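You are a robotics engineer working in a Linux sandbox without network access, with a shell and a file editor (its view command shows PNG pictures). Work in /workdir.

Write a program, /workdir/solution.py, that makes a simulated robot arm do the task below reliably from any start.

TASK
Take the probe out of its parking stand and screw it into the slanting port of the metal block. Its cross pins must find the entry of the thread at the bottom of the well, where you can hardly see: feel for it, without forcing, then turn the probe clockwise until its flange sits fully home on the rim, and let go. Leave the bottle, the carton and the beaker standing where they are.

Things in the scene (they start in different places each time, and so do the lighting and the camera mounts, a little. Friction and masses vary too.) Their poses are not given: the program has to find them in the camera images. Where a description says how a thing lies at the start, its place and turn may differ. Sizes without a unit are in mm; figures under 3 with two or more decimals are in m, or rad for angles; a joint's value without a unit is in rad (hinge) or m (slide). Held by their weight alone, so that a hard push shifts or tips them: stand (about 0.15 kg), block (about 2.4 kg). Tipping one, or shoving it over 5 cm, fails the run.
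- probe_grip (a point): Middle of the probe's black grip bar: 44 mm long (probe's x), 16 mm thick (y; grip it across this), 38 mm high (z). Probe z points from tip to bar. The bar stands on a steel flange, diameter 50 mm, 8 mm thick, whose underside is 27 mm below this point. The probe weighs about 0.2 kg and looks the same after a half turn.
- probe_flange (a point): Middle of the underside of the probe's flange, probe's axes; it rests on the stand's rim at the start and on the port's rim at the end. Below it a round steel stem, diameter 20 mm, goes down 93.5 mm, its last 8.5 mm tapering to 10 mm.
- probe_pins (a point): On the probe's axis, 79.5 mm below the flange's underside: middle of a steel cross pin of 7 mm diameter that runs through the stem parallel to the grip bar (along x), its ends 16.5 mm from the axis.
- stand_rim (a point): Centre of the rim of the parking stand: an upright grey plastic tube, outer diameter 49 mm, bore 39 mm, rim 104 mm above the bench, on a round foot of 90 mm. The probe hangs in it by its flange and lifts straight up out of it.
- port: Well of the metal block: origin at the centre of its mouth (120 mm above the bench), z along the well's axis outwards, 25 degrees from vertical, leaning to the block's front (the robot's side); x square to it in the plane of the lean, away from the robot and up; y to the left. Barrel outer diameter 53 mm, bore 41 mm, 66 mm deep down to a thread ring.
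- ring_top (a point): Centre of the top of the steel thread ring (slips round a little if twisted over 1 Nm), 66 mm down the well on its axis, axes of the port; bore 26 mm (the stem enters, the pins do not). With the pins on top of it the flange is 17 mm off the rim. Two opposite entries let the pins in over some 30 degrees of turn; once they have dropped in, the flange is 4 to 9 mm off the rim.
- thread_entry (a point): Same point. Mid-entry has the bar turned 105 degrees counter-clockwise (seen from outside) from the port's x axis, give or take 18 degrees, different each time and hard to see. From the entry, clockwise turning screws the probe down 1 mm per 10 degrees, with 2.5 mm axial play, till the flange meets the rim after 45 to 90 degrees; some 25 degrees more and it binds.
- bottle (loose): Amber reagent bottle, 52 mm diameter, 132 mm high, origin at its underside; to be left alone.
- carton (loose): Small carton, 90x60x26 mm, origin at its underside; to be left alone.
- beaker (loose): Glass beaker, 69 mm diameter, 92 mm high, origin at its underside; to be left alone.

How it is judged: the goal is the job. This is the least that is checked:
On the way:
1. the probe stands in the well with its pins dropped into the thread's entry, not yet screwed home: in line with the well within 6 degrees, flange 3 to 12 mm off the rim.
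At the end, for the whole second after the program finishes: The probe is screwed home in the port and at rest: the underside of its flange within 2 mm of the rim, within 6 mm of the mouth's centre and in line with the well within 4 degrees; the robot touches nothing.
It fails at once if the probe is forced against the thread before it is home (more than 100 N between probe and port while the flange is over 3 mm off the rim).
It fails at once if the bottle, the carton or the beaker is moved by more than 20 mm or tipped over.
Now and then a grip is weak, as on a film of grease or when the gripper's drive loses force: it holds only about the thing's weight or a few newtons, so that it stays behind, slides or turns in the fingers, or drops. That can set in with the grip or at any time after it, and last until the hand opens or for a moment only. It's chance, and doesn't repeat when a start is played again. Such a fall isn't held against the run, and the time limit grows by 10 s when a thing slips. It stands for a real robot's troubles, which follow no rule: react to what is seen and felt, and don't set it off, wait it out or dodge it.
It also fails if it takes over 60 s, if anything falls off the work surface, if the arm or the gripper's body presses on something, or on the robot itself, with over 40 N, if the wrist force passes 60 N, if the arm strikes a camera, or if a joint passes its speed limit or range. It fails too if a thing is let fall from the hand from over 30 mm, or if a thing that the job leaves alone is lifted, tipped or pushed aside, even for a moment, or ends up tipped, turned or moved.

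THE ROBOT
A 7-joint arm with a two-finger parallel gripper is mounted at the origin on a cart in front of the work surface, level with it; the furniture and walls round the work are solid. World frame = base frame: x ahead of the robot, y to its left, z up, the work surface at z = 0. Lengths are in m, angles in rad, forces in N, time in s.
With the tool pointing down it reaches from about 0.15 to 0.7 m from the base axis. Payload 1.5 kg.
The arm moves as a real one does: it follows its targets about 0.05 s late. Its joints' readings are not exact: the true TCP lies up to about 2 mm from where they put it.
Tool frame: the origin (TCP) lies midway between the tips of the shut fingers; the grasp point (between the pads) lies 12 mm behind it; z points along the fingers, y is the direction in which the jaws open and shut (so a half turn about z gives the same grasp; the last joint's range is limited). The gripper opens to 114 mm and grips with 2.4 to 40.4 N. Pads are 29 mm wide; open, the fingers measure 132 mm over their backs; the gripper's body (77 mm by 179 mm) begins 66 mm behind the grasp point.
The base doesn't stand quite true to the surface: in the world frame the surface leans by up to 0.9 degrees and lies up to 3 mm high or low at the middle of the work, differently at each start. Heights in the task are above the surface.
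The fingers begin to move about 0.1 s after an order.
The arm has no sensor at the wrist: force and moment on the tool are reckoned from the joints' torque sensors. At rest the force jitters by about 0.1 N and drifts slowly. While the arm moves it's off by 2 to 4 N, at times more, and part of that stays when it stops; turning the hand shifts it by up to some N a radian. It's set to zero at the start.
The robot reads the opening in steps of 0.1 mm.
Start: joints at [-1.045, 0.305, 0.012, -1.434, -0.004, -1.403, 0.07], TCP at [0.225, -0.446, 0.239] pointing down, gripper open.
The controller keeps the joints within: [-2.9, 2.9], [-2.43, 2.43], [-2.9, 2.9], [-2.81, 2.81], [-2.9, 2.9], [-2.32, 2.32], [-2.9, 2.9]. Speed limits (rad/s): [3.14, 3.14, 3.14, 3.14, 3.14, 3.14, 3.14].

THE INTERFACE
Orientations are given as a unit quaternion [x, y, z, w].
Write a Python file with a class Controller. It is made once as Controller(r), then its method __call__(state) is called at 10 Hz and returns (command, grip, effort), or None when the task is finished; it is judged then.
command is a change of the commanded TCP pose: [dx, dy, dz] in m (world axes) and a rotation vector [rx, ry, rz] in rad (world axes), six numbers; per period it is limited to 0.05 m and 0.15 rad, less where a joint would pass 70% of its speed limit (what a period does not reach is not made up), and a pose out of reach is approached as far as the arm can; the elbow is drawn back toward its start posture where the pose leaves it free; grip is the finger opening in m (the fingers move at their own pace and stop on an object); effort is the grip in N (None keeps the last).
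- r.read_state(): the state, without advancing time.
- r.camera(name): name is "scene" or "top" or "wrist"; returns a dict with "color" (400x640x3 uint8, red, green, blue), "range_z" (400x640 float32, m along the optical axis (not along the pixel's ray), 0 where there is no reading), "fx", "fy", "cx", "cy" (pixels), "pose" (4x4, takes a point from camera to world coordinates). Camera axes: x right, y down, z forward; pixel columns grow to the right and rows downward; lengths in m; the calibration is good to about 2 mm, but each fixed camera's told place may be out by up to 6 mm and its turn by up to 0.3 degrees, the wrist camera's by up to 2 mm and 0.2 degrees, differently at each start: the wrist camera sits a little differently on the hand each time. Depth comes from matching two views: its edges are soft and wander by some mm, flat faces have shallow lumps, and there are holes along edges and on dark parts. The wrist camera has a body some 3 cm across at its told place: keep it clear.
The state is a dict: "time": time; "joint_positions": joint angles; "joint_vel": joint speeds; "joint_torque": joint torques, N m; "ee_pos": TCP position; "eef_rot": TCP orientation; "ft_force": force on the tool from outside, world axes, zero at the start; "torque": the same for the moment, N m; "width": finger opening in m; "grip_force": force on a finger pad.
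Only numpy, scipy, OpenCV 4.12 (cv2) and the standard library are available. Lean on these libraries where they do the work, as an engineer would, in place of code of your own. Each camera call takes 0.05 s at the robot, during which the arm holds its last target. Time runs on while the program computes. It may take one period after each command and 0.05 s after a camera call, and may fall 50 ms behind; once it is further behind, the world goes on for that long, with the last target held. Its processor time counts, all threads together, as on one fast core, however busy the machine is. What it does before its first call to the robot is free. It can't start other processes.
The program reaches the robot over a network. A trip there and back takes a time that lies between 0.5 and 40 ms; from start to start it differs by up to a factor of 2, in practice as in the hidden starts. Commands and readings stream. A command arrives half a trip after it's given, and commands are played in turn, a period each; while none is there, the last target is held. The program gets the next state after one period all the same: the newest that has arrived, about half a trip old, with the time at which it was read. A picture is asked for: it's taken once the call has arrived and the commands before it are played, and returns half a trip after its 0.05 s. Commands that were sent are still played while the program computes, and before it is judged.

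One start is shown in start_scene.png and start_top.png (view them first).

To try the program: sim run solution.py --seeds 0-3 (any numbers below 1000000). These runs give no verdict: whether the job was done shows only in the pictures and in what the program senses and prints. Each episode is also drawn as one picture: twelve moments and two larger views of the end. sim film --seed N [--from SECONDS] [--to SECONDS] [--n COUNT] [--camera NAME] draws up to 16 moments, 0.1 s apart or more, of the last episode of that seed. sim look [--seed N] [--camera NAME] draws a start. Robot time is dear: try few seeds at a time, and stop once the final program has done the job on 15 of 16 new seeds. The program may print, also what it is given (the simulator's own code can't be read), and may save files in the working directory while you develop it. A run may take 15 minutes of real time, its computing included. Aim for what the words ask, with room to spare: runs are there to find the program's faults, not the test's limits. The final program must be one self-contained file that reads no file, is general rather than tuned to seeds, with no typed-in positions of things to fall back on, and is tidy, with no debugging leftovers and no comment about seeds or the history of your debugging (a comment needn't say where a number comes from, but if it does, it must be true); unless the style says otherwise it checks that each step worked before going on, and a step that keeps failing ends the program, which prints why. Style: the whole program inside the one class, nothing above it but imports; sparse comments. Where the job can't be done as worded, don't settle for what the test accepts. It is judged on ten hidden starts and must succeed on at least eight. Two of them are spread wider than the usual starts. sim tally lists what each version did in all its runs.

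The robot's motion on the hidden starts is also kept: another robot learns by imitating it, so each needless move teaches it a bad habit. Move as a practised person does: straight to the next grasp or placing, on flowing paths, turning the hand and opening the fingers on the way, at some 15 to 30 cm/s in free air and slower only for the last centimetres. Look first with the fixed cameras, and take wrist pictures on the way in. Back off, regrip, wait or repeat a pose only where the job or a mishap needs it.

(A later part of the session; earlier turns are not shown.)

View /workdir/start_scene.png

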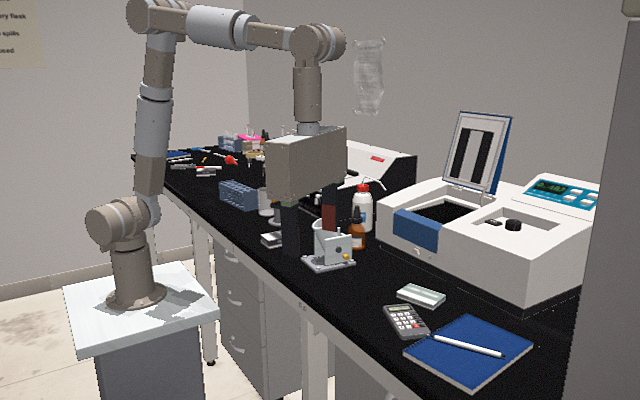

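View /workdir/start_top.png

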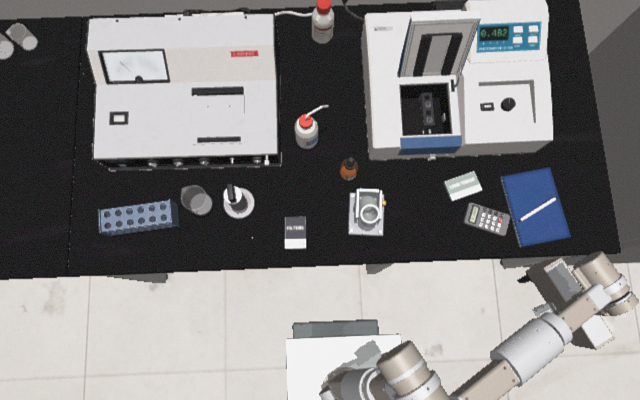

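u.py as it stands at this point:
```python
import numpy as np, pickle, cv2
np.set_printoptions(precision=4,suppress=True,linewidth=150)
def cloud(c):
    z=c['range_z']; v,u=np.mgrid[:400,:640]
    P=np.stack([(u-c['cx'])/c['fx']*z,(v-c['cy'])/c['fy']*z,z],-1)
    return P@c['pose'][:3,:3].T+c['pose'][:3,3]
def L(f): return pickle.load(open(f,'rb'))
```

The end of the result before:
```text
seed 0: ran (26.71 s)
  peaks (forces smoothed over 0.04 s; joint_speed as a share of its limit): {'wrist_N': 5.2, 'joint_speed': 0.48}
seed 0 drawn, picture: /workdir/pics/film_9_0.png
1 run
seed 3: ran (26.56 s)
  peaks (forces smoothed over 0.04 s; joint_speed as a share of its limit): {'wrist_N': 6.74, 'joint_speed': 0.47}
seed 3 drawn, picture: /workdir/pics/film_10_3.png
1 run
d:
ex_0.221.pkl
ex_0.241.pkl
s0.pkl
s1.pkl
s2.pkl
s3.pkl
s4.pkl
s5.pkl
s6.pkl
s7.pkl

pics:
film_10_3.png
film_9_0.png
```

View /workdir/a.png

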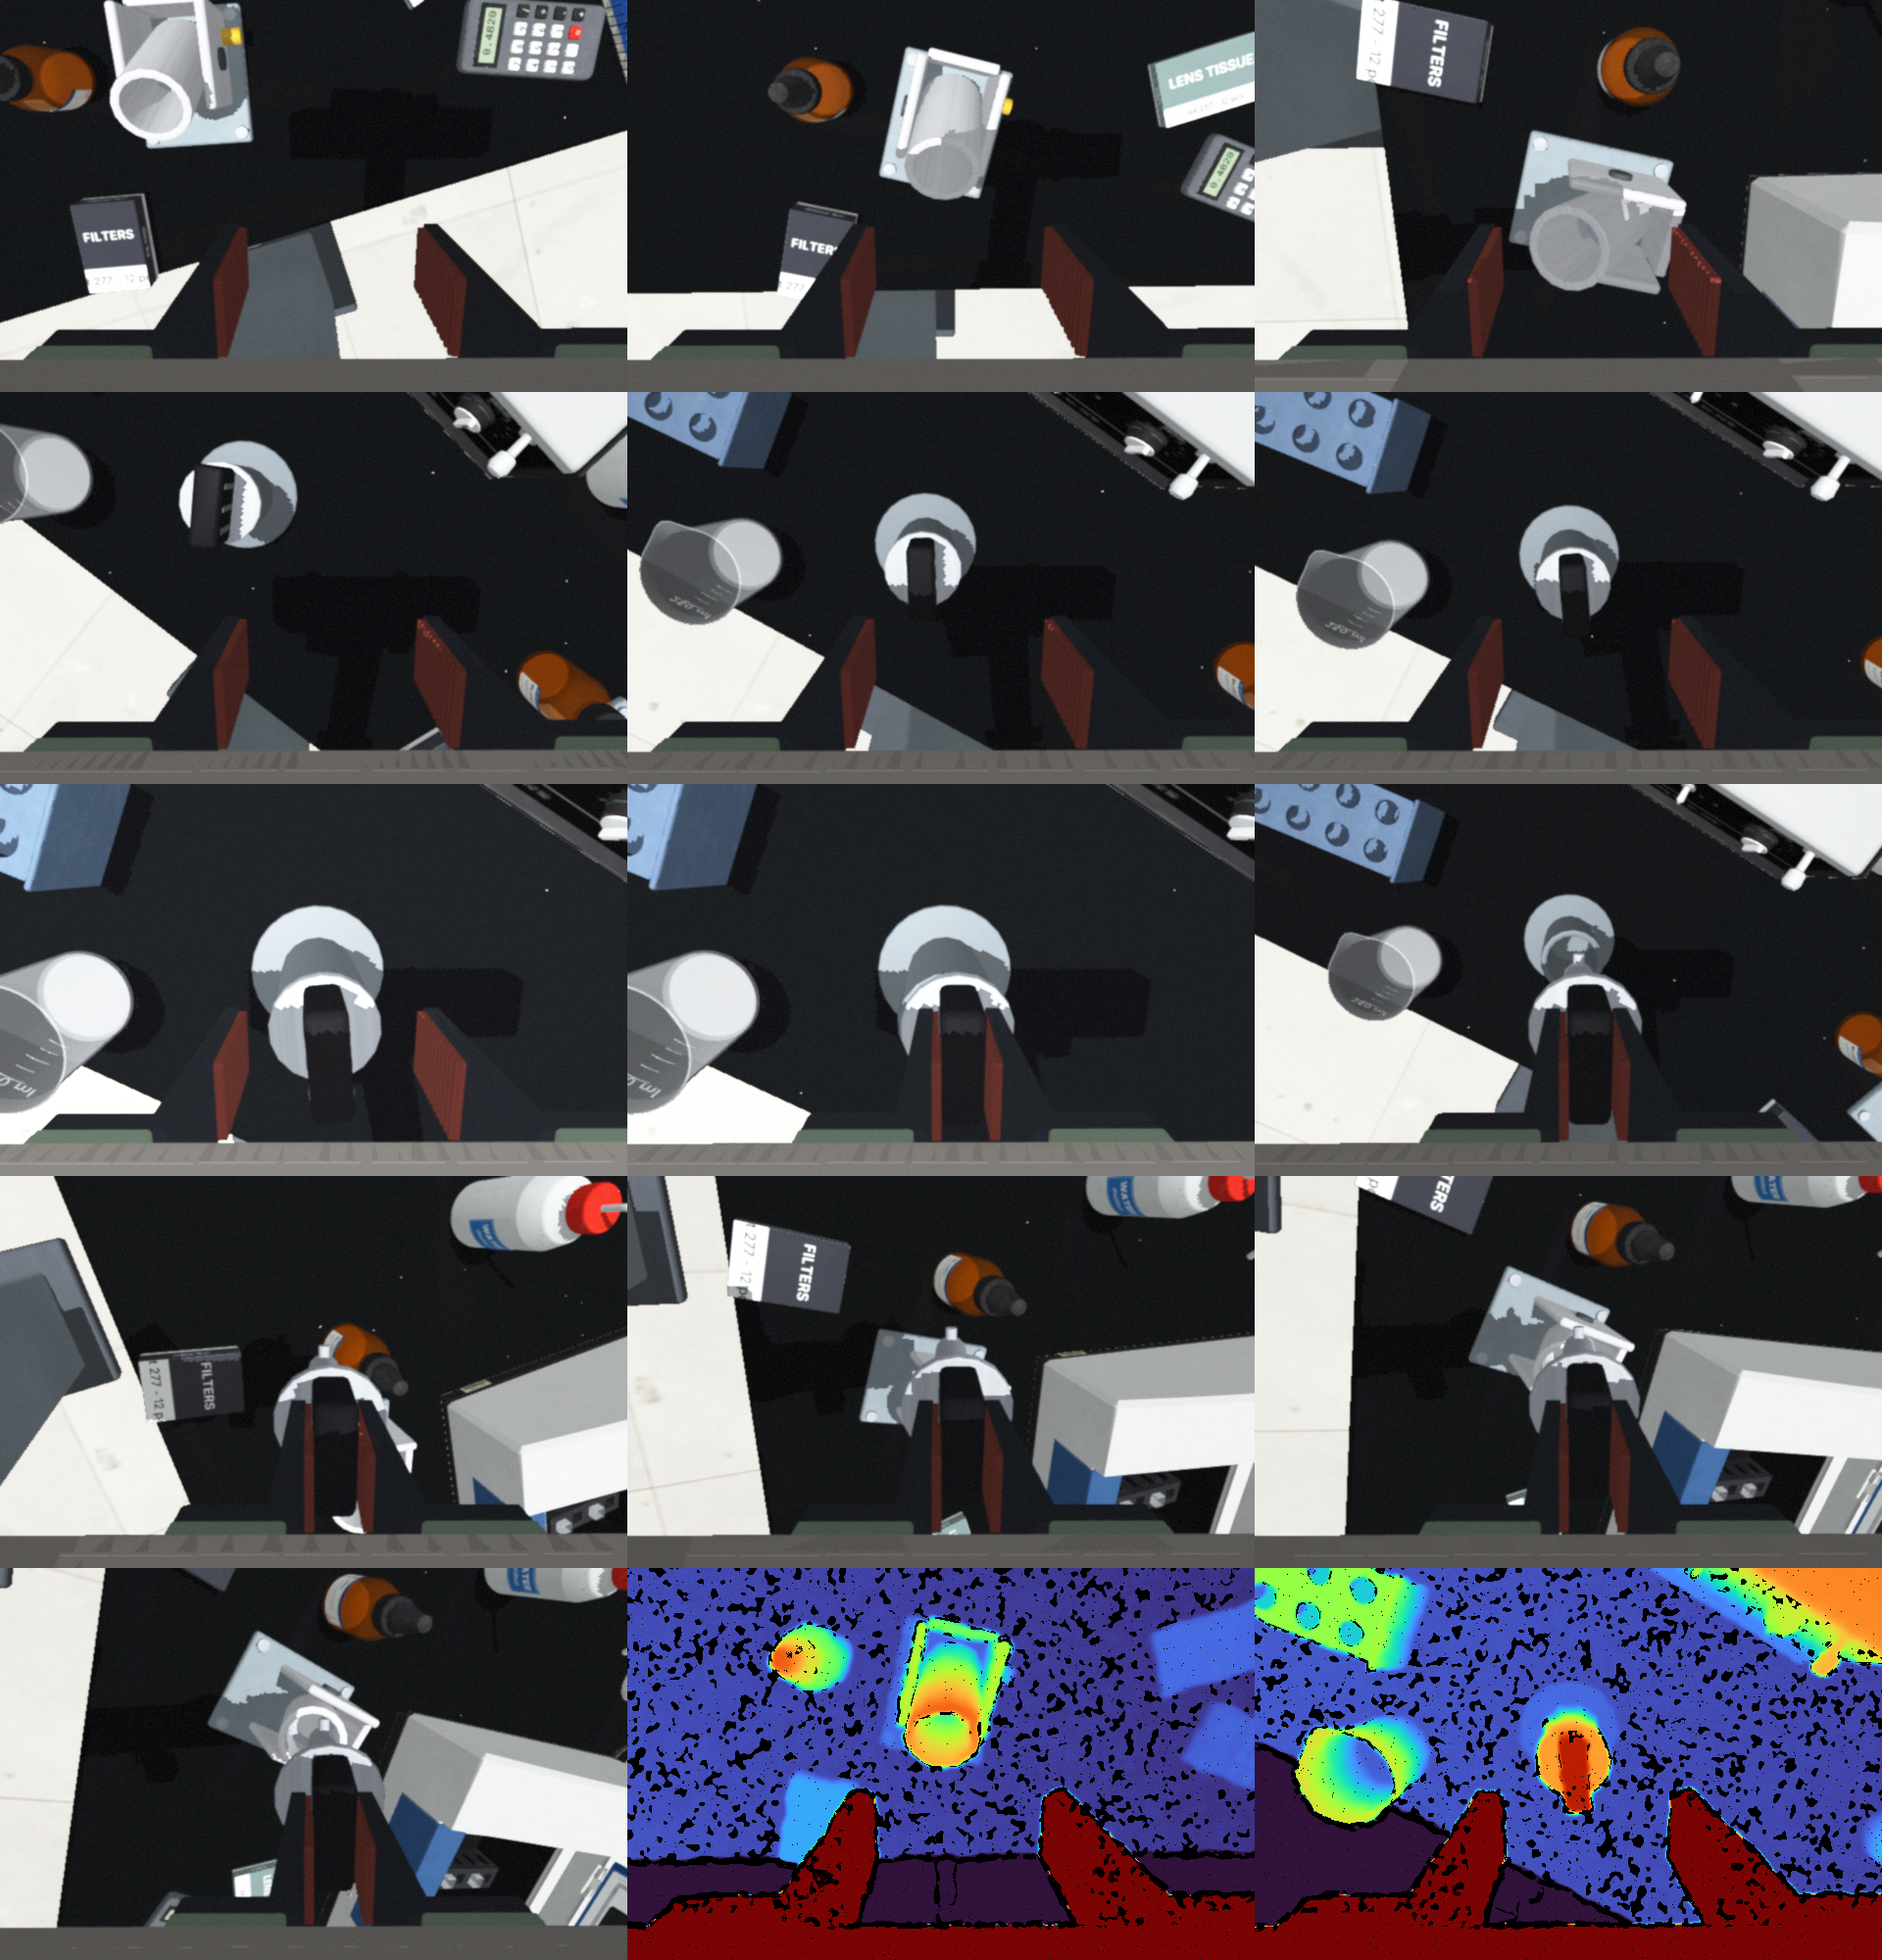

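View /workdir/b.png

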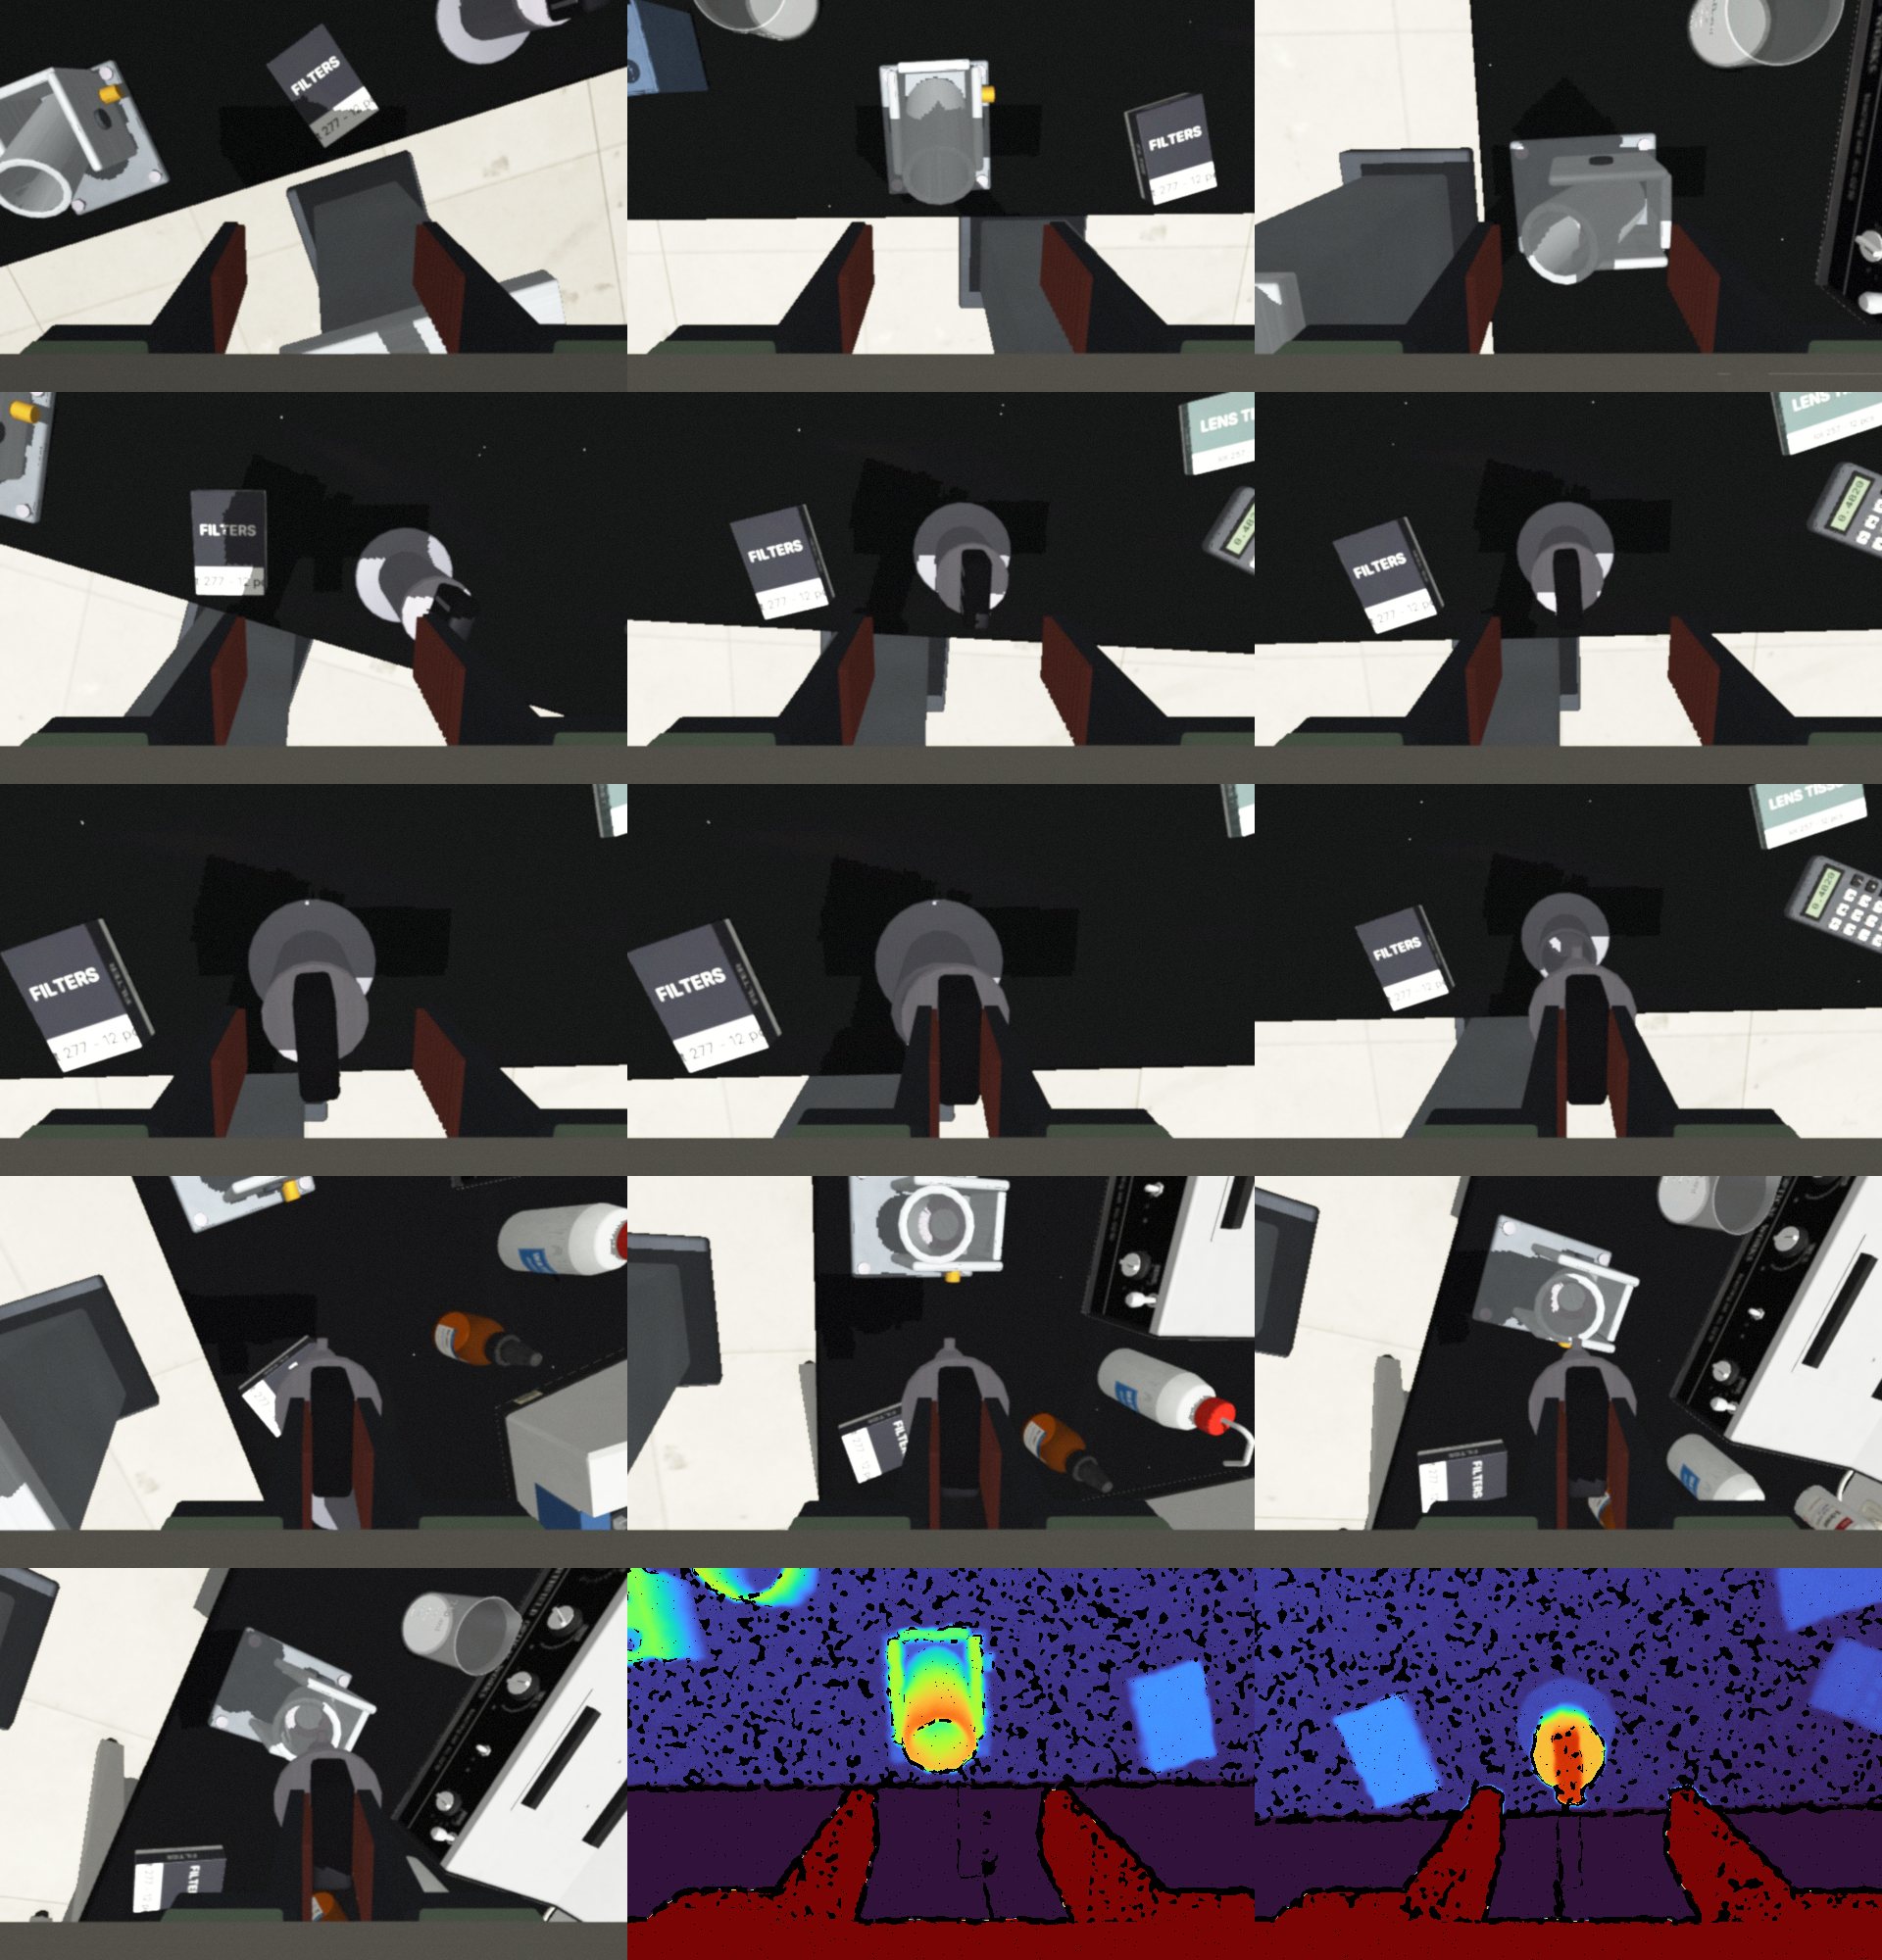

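```bash
cd /workdir; cat > v4.py <<'E'
from u import *
from scipy.spatial.transform import Rotation as Ro
np.set_printoptions(precision=2,linewidth=200)
log,pics=L('d/ex_0.241.pkl')
for i,(s,p,q) in enumerate(log):
    if i>78 and (i%3==0 or 88<i<104): print('%.2f'%s['time'],s['ee_pos']*1e3,(p-s['ee_pos'])*1e3,'F',s['ft_force'],'M',s['torque'],'%.4f %.1f'%(s['width'],s['grip_force']),s['joint_positions'])
for t in ('0.241','0.221'):
  log,pics=L(f'd/ex_{t}.pkl')
  q=np.array([s['joint_positions'] for s,_,_ in log]);print(q.min(0),q.max(0))
  for c,s in pics:
    T=np.eye(4);T[:3,:3]=Ro.from_quat(s['eef_rot']).as_matrix();T[:3,3]=s['ee_pos'];X=np.linalg.inv(T)@c['pose']
    P=cloud(c);Q=P[(c['range_z']>0)&(abs(P[...,2])<.02)&(c['color'].max(2)<60)&(P[...,0]>.37)]
    for k in range(4):
        A=np.c_[Q[:,:2],np.ones(len(Q))];w=np.linalg.lstsq(A,Q[:,2],rcond=None)[0];e=Q[:,2]-A@w;Q=Q[abs(e)<2.5*e.std()]
    print(X[:3,3]*1e3,Ro.from_matrix(X[:3,:3]).as_euler('xyz',degrees=True),'plane',np.degrees(w[:2]),Q.mean(0)*1e3,'%.1f'%(e.std()*1e3))
E
python3 v4.py
cat > v5.py <<'E'
from u import *
A=L('d/ex_0.241.pkl')[1];B=L('d/ex_0.221.pkl')[1]
im=[]
for c,x,y in((A[0],80,0),(A[1],220,20),(A[2],245,110),(A[12],200,40),(B[0],0,40),(B[1],220,30),(B[2],245,110),(B[11],210,20),(A[8],230,110)):
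    im.append(cv2.resize(c[0]['color'][y:y+200,x:x+200,::-1],None,fx=3,fy=3,interpolation=cv2.INTER_CUBIC))
cv2.imwrite('a.png',np.vstack([np.hstack(im[i:i+3]) for i in range(0,9,3)]))
E
python3 v5.py
```

View /workdir/a.png

View /workdir/pics/film_9_0.png

```text
8.64 [494.16 303.15 218.9 ] [  2.84  -0.15 -13.9 ] F [-5.81 -2.05  1.09] M [-0.33  0.98  0.28] 0.0700 0.0 [ 0.52  0.48  0.15 -1.23 -0.07 -1.43  0.16]
8.94 [494.02 302.18 192.55] [  2.98   0.82 -20.55] F [-6.98 -3.1   0.21] M [-0.49  1.2   0.36] 0.0700 0.0 [ 0.53  0.49  0.13 -1.28 -0.07 -1.37  0.15]
9.24 [493.48 301.65 156.83] [  3.52   1.35 -17.83] F [-5.02 -2.3   0.24] M [-0.35  0.86  0.25] 0.0700 0.0 [ 0.54  0.51  0.11 -1.35 -0.06 -1.29  0.15]
9.44 [493.35 301.57 136.61] [  3.65   1.43 -10.72] F [-5.87 -1.9  -0.49] M [-0.34  0.99  0.3 ] 0.0700 0.0 [ 0.54  0.53  0.11 -1.38 -0.06 -1.24  0.15]
9.54 [493.31 301.56 129.5 ] [ 3.69  1.44 -5.5 ] F [-5.53 -3.51 -0.58] M [-0.59  0.95  0.3 ] 0.0700 0.0 [ 0.54  0.53  0.1  -1.39 -0.06 -1.22  0.15]
9.64 [493.28 301.54 125.26] [ 3.72  1.46 -1.26] F [-5.17 -3.94 -0.35] M [-0.64  0.89  0.3 ] 0.0700 0.0 [ 0.55  0.54  0.1  -1.4  -0.06 -1.21  0.15]
9.82 [493.51 301.6  124.21] [ 3.49  1.4  -0.21] F [-4.4  -3.96  0.12] M [-0.67  0.78  0.27] 0.0700 0.0 [ 0.55  0.54  0.1  -1.4  -0.06 -1.21  0.15]
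9.92 [493.38 301.52 124.24] [ 3.62  1.48 -0.24] F [-4.64 -4.    1.27] M [-0.62  0.82  0.27] 0.0654 0.0 [ 0.55  0.54  0.09 -1.4  -0.06 -1.21  0.15]
10.02 [493.23 301.43 124.26] [ 3.77  1.57 -0.26] F [-5.69 -4.46  0.55] M [-0.71  0.98  0.32] 0.0550 0.0 [ 0.55  0.54  0.09 -1.4  -0.06 -1.21  0.15]
10.12 [493.04 301.33 123.93] [3.96 1.67 0.07] F [-4.63 -2.58  0.58] M [-0.39  0.81  0.24] 0.0439 0.0 [ 0.55  0.54  0.09 -1.4  -0.06 -1.21  0.15]
10.22 [492.89 301.24 123.73] [4.11 1.76 0.27] F [-4.48 -3.22  0.09] M [-0.53  0.76  0.25] 0.0325 0.0 [ 0.55  0.54  0.09 -1.4  -0.05 -1.21  0.14]
10.32 [492.7  301.37 123.57] [4.3  1.63 0.43] F [-4.71 -3.07  0.28] M [-0.46  0.79  0.24] 0.0212 0.2 [ 0.55  0.54  0.09 -1.4  -0.05 -1.21  0.14]
10.42 [492.31 301.66 123.6 ] [4.69 1.34 0.4 ] F [-4.98 -1.7   0.98] M [-0.22  0.92  0.24] 0.0158 39.9 [ 0.56  0.54  0.09 -1.4  -0.05 -1.21  0.14]
10.52 [492.33 301.66 123.62] [4.67 1.34 0.38] F [-5.15 -1.03 -0.4 ] M [-0.14  0.91  0.24] 0.0158 39.9 [ 0.56  0.54  0.08 -1.4  -0.05 -1.21  0.14]
10.62 [492.46 301.63 123.63] [4.54 1.37 0.37] F [-5.27 -1.49 -0.14] M [-0.19  0.94  0.26] 0.0158 39.9 [ 0.56  0.54  0.08 -1.4  -0.05 -1.21  0.14]
10.72 [492.71 301.5  123.64] [4.29 1.5  0.36] F [-4.74 -2.27  0.32] M [-0.29  0.86  0.22] 0.0158 39.9 [ 0.56  0.54  0.08 -1.4  -0.05 -1.21  0.14]
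10.82 [492.9  301.35 123.65] [4.1  1.65 0.35] F [-5.14 -2.33  0.01] M [-0.31  0.93  0.26] 0.0158 39.9 [ 0.56  0.54  0.08 -1.4  -0.05 -1.21  0.14]
10.92 [493.1  301.19 123.67] [3.9  1.81 2.06] F [-5.14 -1.72 -1.03] M [-0.25  0.9   0.26] 0.0158 39.9 [ 0.56  0.54  0.08 -1.4  -0.05 -1.21  0.14]
11.19 [493.29 301.   125.37] [ 3.71  2.   12.77] F [-5.68 -2.57 -4.31] M [-0.5   0.95  0.29] 0.0158 39.9 [ 0.56  0.54  0.07 -1.39 -0.05 -1.22  0.14]
11.49 [493.52 301.21 149.29] [ 3.48  1.79 22.58] F [-5.57 -1.93 -3.86] M [-0.38  0.94  0.29] 0.0159 31.0 [ 0.56  0.52  0.07 -1.35 -0.04 -1.27  0.14]
11.79 [493.77 301.05 189.4 ] [ 3.23  1.95 22.73] F [-4.62 -2.39 -3.77] M [-0.44  0.77  0.23] 0.0159 30.3 [ 0.56  0.5   0.08 -1.28 -0.04 -1.37  0.14]
12.09 [493.16 302.06 228.53] [ 3.84  0.94 17.33] F [-4.93 -2.71 -2.8 ] M [-0.5   0.84  0.27] 0.0159 30.3 [ 0.56  0.48  0.08 -1.2  -0.04 -1.46  0.13]
12.39 [493.36 301.92 255.37] [3.64 1.08 4.63] F [-6.02 -3.25 -3.76] M [-0.63  1.01  0.3 ] 0.0159 30.3 [ 0.56  0.48  0.09 -1.14 -0.05 -1.53  0.13]
12.69 [493.37 301.65 260.38] [ 3.63  1.35 -0.38] F [-4.41 -1.93 -3.34] M [-0.37  0.74  0.21] 0.0159 30.3 [ 0.56  0.48  0.09 -1.12 -0.05 -1.55  0.13]
12.99 [493.37 301.64 260.34] [ 3.47  0.01 -0.35] F [-3.91 -2.81 -3.07] M [-0.51  0.67  0.19] 0.0159 30.3 [ 0.56  0.48  0.09 -1.12 -0.05 -1.55  0.13]
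13.38 [493.06 296.69 261.46] [  1.55 -13.9   -1.66] F [-5.03 -0.68 -3.65] M [-0.18  0.88  0.24] 0.0159 30.3 [ 0.56  0.47  0.09 -1.14 -0.05 -1.54  0.1 ]
13.68 [489.5  268.62 260.77] [  0.71 -22.99  -1.33] F [-5.15 -2.78 -3.05] M [-0.48  0.94  0.27] 0.0159 30.3 [ 0.54  0.42  0.07 -1.21 -0.07 -1.5  -0.  ]
13.97 [484.13 225.09 260.61] [  0.1  -29.92  -1.66] F [-5.28 -3.   -1.8 ] M [-0.44  1.01  0.21] 0.0159 30.3 [ 0.51  0.35  0.06 -1.33 -0.11 -1.44 -0.17]
14.28 [476.11 169.62 260.24] [  1.17 -33.23  -1.87] F [-4.95 -4.27 -3.94] M [-0.64  1.    0.14] 0.0159 30.3 [ 0.47  0.25  0.03 -1.46 -0.15 -1.37 -0.39]
14.57 [468.72 108.73 259.76] [  1.21 -34.45  -1.99] F [-3.6  -4.01 -2.99] M [-0.56  0.87  0.07] 0.0159 30.3 [ 0.42  0.16 -0.01 -1.6  -0.19 -1.26 -0.65]
14.88 [461.05  46.55 259.14] [  1.73 -32.71  -1.96] F [-2.91 -5.94 -3.7 ] M [-0.88  0.83 -0.01] 0.0159 30.3 [ 0.36  0.07 -0.06 -1.72 -0.21 -1.15 -0.94]
15.25 [454.41 -13.86 258.35] [  2.   -26.09  -1.69] F [-3.49 -5.97 -3.8 ] M [-0.9   1.06 -0.08] 0.0159 30.3 [ 0.29 -0.   -0.13 -1.81 -0.2  -1.04 -1.26]
15.62 [449.27 -58.25 257.5 ] [  2.15 -23.85  -1.26] F [-3.14 -7.09 -4.11] M [-1.11  1.05 -0.23] 0.0158 40.0 [ 0.23 -0.04 -0.2  -1.86 -0.15 -0.96 -1.57]
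16.00 [444.72 -96.82 256.96] [  3.68 -10.79  -0.97] F [-2.45 -7.34 -3.06] M [-1.15  1.01 -0.3 ] 0.0158 40.0 [ 0.17 -0.06 -0.26 -1.88 -0.08 -0.9  -1.84]
16.30 [ 442.29 -114.98  256.6 ] [ 5.49  2.07 -0.65] F [-2.95 -6.76 -3.18] M [-1.05  1.07 -0.23] 0.0158 40.0 [ 0.13 -0.06 -0.28 -1.88 -0.04 -0.88 -1.98]
16.60 [ 443.67 -114.75  256.29] [ 4.1   1.85 -0.34] F [-2.35 -5.88 -3.33] M [-0.89  0.98 -0.2 ] 0.0158 40.0 [ 0.1  -0.06 -0.26 -1.89 -0.04 -0.87 -1.99]
16.98 [ 444.19 -113.88  256.31] [2.57 1.18 1.83] F [-1.74 -8.03 -3.36] M [-1.28  0.88 -0.25] 0.0158 40.0 [ 0.08 -0.06 -0.24 -1.89 -0.04 -0.87 -1.99]
17.28 [ 440.05 -113.24  259.56] [2.35 1.38 8.13] F [-1.22 -7.22 -4.07] M [-1.14  0.81 -0.22] 0.0158 40.0 [ 0.07 -0.07 -0.22 -1.89 -0.04 -0.89 -1.99]
17.58 [ 435.75 -112.64  272.77] [0.62 1.96 8.1 ] F [-2.95 -6.67 -5.03] M [-1.01  1.13 -0.22] 0.0158 40.0 [ 0.05 -0.1  -0.2  -1.87 -0.04 -0.92 -1.98]
17.88 [ 430.1  -111.55  286.82] [0.56 1.97 6.49] F [-1.65 -7.05 -4.65] M [-1.1   0.89 -0.24] 0.0158 40.0 [ 0.04 -0.12 -0.18 -1.85 -0.05 -0.96 -1.98]
18.18 [ 425.28 -110.61  297.68] [2.01 1.69 3.  ] F [-2.82 -6.7  -4.89] M [-1.    1.09 -0.21] 0.0158 40.0 [ 0.03 -0.14 -0.17 -1.84 -0.05 -1.   -1.98]
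18.48 [ 423.43 -110.54  301.61] [ 3.6   1.66 -0.35] F [-1.68 -7.98 -2.67] M [-1.28  0.82 -0.25] 0.0158 40.0 [ 0.01 -0.14 -0.16 -1.83 -0.05 -1.01 -1.98]
18.78 [ 423.83 -110.41  302.03] [ 3.2   1.53 -0.77] F [-2.3  -6.72 -3.36] M [-1.06  0.97 -0.24] 0.0158 40.0 [ 0.   -0.14 -0.15 -1.83 -0.04 -1.01 -1.98]
19.08 [ 424.12 -110.4   302.34] [ 3.74  1.37 -2.88] F [-1.32 -7.97 -3.53] M [-1.27  0.8  -0.25] 0.0158 40.0 [-0.01 -0.14 -0.14 -1.83 -0.04 -1.01 -1.98]
19.38 [ 425.35 -110.73  300.35] [ 4.69  1.27 -5.67] F [-3.4  -6.99 -4.32] M [-1.08  1.17 -0.24] 0.0158 40.0 [-0.02 -0.14 -0.13 -1.84 -0.04 -1.   -1.99]
19.68 [ 427.78 -111.08  292.74] [ 5.38  1.02 -4.87] F [-2.88 -6.94 -1.15] M [-1.12  1.   -0.24] 0.0158 40.0 [-0.03 -0.13 -0.13 -1.85 -0.04 -0.98 -1.99]
19.98 [ 431.19 -111.73  284.81] [ 5.59  0.97 -4.85] F [-2.25 -6.97 -1.46] M [-1.11  0.89 -0.22] 0.0158 40.0 [-0.03 -0.12 -0.12 -1.86 -0.03 -0.96 -1.99]
20.28 [ 434.89 -112.45  276.68] [ 5.58  0.97 -4.78] F [-3.22 -7.87 -3.13] M [-1.24  1.12 -0.26] 0.0158 40.0 [-0.04 -0.11 -0.12 -1.87 -0.03 -0.93 -2.  ]
20.58 [ 438.47 -113.15  268.85] [ 5.34  1.01 -4.23] F [-1.86 -5.74 -2.41] M [-0.9   0.86 -0.2 ] 0.0158 40.0 [-0.05 -0.1  -0.12 -1.89 -0.03 -0.91 -2.  ]
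20.88 [ 441.5  -113.74  262.21] [ 4.85  1.11 -3.15] F [-3.76 -6.9  -3.03] M [-1.07  1.22 -0.24] 0.0158 40.0 [-0.05 -0.09 -0.11 -1.89 -0.02 -0.89 -2.  ]
21.18 [ 443.56 -114.15  257.71] [ 4.11  1.26 -1.55] F [-3.27 -6.63 -1.87] M [-1.06  1.11 -0.24] 0.0158 40.0 [-0.05 -0.08 -0.11 -1.9  -0.02 -0.88 -2.  ]
21.48 [ 444.26 -114.29  256.23] [ 3.51  1.38 -0.28] F [-2.93 -5.39 -2.2 ] M [-0.83  1.06 -0.21] 0.0158 40.0 [-0.06 -0.08 -0.11 -1.9  -0.02 -0.87 -2.01]
21.78 [ 444.28 -114.29  256.09] [ 3.49  1.39 -0.15] F [-2.42 -5.18 -2.74] M [-0.79  0.98 -0.17] 0.0158 40.0 [-0.06 -0.08 -0.11 -1.9  -0.02 -0.87 -2.01]
22.08 [ 444.29 -114.29  255.92] [3.48 1.39 0.03] F [-2.32 -6.19 -2.43] M [-0.97  0.95 -0.21] 0.0158 40.0 [-0.06 -0.08 -0.1  -1.9  -0.02 -0.87 -1.99]
22.38 [ 444.29 -114.27  255.39] [3.48 1.36 0.56] F [-2.22 -5.38 -2.9 ] M [-0.85  0.94 -0.17] 0.0158 40.0 [-0.07 -0.08 -0.09 -1.9  -0.02 -0.87 -1.89]
22.68 [ 444.43 -114.2   254.64] [3.34 1.29 1.3 ] F [-3.69 -6.31 -3.85] M [-0.99  1.23 -0.19] 0.0158 40.0 [-0.09 -0.08 -0.08 -1.91 -0.02 -0.87 -1.7 ]
22.98 [ 444.53 -114.08  254.2 ] [3.24 1.18 1.75] F [-5.03 -5.61 -2.9 ] M [-0.86  1.41 -0.16] 0.0158 40.0 [-0.1  -0.08 -0.07 -1.91 -0.02 -0.87 -1.44]
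23.28 [ 444.73 -114.    254.26] [3.04 1.09 1.69] F [-4.7  -4.95 -4.63] M [-0.77  1.43 -0.11] 0.0158 40.0 [-0.12 -0.08 -0.05 -1.91 -0.02 -0.87 -1.15]
23.58 [ 445.09 -114.02  254.41] [2.68 1.12 1.54] F [-4.1  -5.03 -3.99] M [-0.78  1.34 -0.15] 0.0158 40.0 [-0.13 -0.08 -0.03 -1.91 -0.02 -0.87 -0.84]
23.88 [ 445.05 -114.1   254.4 ] [2.72 1.2  1.55] F [-4.51 -2.03 -4.64] M [-0.29  1.41  0.03] 0.0158 40.0 [-0.15 -0.08 -0.02 -1.91 -0.02 -0.87 -0.54]
24.18 [ 445.   -114.26  254.38] [2.77 1.36 1.57] F [-3.45 -2.05 -3.07] M [-0.22  1.12 -0.04] 0.0158 40.0 [-0.16 -0.08 -0.01 -1.91 -0.02 -0.88 -0.28]
24.48 [ 444.81 -114.34  254.22] [2.96 1.44 1.73] F [-4.92  0.19 -4.16] M [0.08 1.44 0.17] 0.0158 40.0 [-0.16 -0.08 -0.01 -1.91 -0.02 -0.88 -0.07]
24.78 [ 444.53 -114.27  254.08] [3.24 1.37 1.87] F [-4.09  1.08 -3.83] M [0.24 1.25 0.2 ] 0.0158 40.0 [-0.16 -0.08 -0.01 -1.91 -0.02 -0.88  0.04]
25.08 [ 443.64 -114.08  254.65] [4.13 1.18 1.3 ] F [-3.09 -0.35 -4.96] M [-0.02  1.23  0.05] 0.0158 40.0 [-0.16 -0.08 -0.01 -1.91 -0.02 -0.88  0.06]
25.38 [ 443.2  -114.02  254.9 ] [4.57 1.11 1.05] F [-2.56 -0.48 -4.63] M [-0.    1.1   0.02] 0.0158 40.0 [-0.15 -0.08 -0.02 -1.91 -0.02 -0.88  0.06]
[-1.04 -0.14 -0.28 -1.91 -0.21 -1.55 -2.01] [ 0.56  0.54  0.33 -1.12  0.   -0.87  0.16]
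[  65.38    3.   -165.23] [-14.39   0.22  91.52] plane [-0.21  0.74] [ 456.45 -175.31    1.43] 0.8
[  69.2    -7.91 -165.5 ] [-14.13  -0.02  90.01] plane [-0.28  0.7 ] [ 507.19 -104.73    1.94] 0.8
[  69.03   -7.81 -165.75] [-14.14   0.01  90.02] plane [-0.4   0.42] [562.87 -75.18   1.95] 0.8
[  62.72   -0.61 -164.9 ] [-14.35   0.18  89.05] plane [-0.38  0.48] [520.77 201.77   4.47] 0.8
[  66.34   -3.05 -165.21] [-14.23   0.13  89.45] plane [-0.34  0.5 ] [517.47 254.55   4.95] 0.8
[  69.21   -7.93 -165.5 ] [-14.12  -0.02  90.01] plane [-0.35  0.51] [517.11 266.84   5.05] 0.8
[  69.08   -7.94 -166.02] [-14.18  -0.03  90.01] plane [-0.36  0.51] [526.38 290.37   5.4 ] 0.7
[  69.18   -8.03 -165.49] [-14.13  -0.03  89.98] plane [-0.35  0.51] [523.06 285.45   5.38] 0.7
[  69.18   -8.22 -165.41] [-14.14  -0.03  89.98] plane [-0.33  0.51] [521.6  252.2    4.82] 0.8
[  79.71   -5.18 -166.27] [-14.13  -0.44  91.61] plane [-0.39  0.39] [578.33  27.56   2.11] 0.9
[  76.99   -4.12 -165.99] [-14.07  -0.39  90.99] plane [-0.37  0.43] [599.05 -42.68   1.27] 0.9
[  74.02   -4.66 -165.7 ] [-14.11  -0.25  90.69] plane [-0.33  0.44] [594.26 -99.59   0.77] 0.9
[  69.61   -7.73 -165.53] [-14.09  -0.    89.95] plane [-0.32  0.44] [ 589.18 -117.85    0.69] 0.9
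[-1.04 -0.15 -0.2  -1.97 -0.4  -1.43 -1.01] [ 0.92  0.31  0.54 -1.44  0.04 -1.02  1.09]
[  70.32    8.4  -165.62] [-14.13   0.35  91.44] plane [0.61 0.35] [450.45  73.43  -2.43] 0.8
[  68.89   -8.38 -165.54] [-14.13  -0.04  89.96] plane [0.62 0.25] [465.05 233.87  -1.29] 0.8
[  69.08   -7.94 -165.38] [-14.14  -0.04  89.99] plane [0.58 0.03] [513.61 268.76  -0.47] 0.8
[  71.84  -20.55 -164.9 ] [-14.15  -0.16  87.78] plane [0.53 0.38] [486.68 -96.55  -2.58] 0.8
[  68.87  -14.01 -165.16] [-14.17  -0.08  88.97] plane [0.57 0.44] [ 478.81 -114.74   -2.58] 0.8
[  68.86   -7.28 -165.56] [-14.13  -0.03  90.1 ] plane [0.57 0.45] [ 479.81 -126.53   -2.55] 0.8
[  69.07   -7.95 -166.14] [-14.17  -0.02  90.01] plane [0.58 0.45] [ 478.7  -151.72   -2.62] 0.7
[  69.2    -7.93 -165.44] [-14.13  -0.02  90.  ] plane [0.58 0.44] [ 475.43 -151.71   -2.66] 0.7
[  69.21   -7.94 -165.44] [-14.13  -0.02  90.01] plane [0.57 0.44] [ 484.02 -115.32   -2.45] 0.9
[  62.51    0.35 -163.41] [-14.67  -0.3   92.53] plane [0.58 0.16] [584.72  44.31  -1.39] 0.9
[  63.49   -3.93 -164.29] [-14.46  -0.45  91.95] plane [0.62 0.08] [609.93 105.51  -0.75] 1.0
[  65.79   -6.55 -165.32] [-14.34  -0.23  91.2 ] plane [0.66 0.05] [538.75 203.25  -1.18] 1.0
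[  69.09   -7.93 -165.42] [-14.13  -0.03  90.02] plane [0.76 0.05] [489.2  245.69  -1.62] 1.0
```

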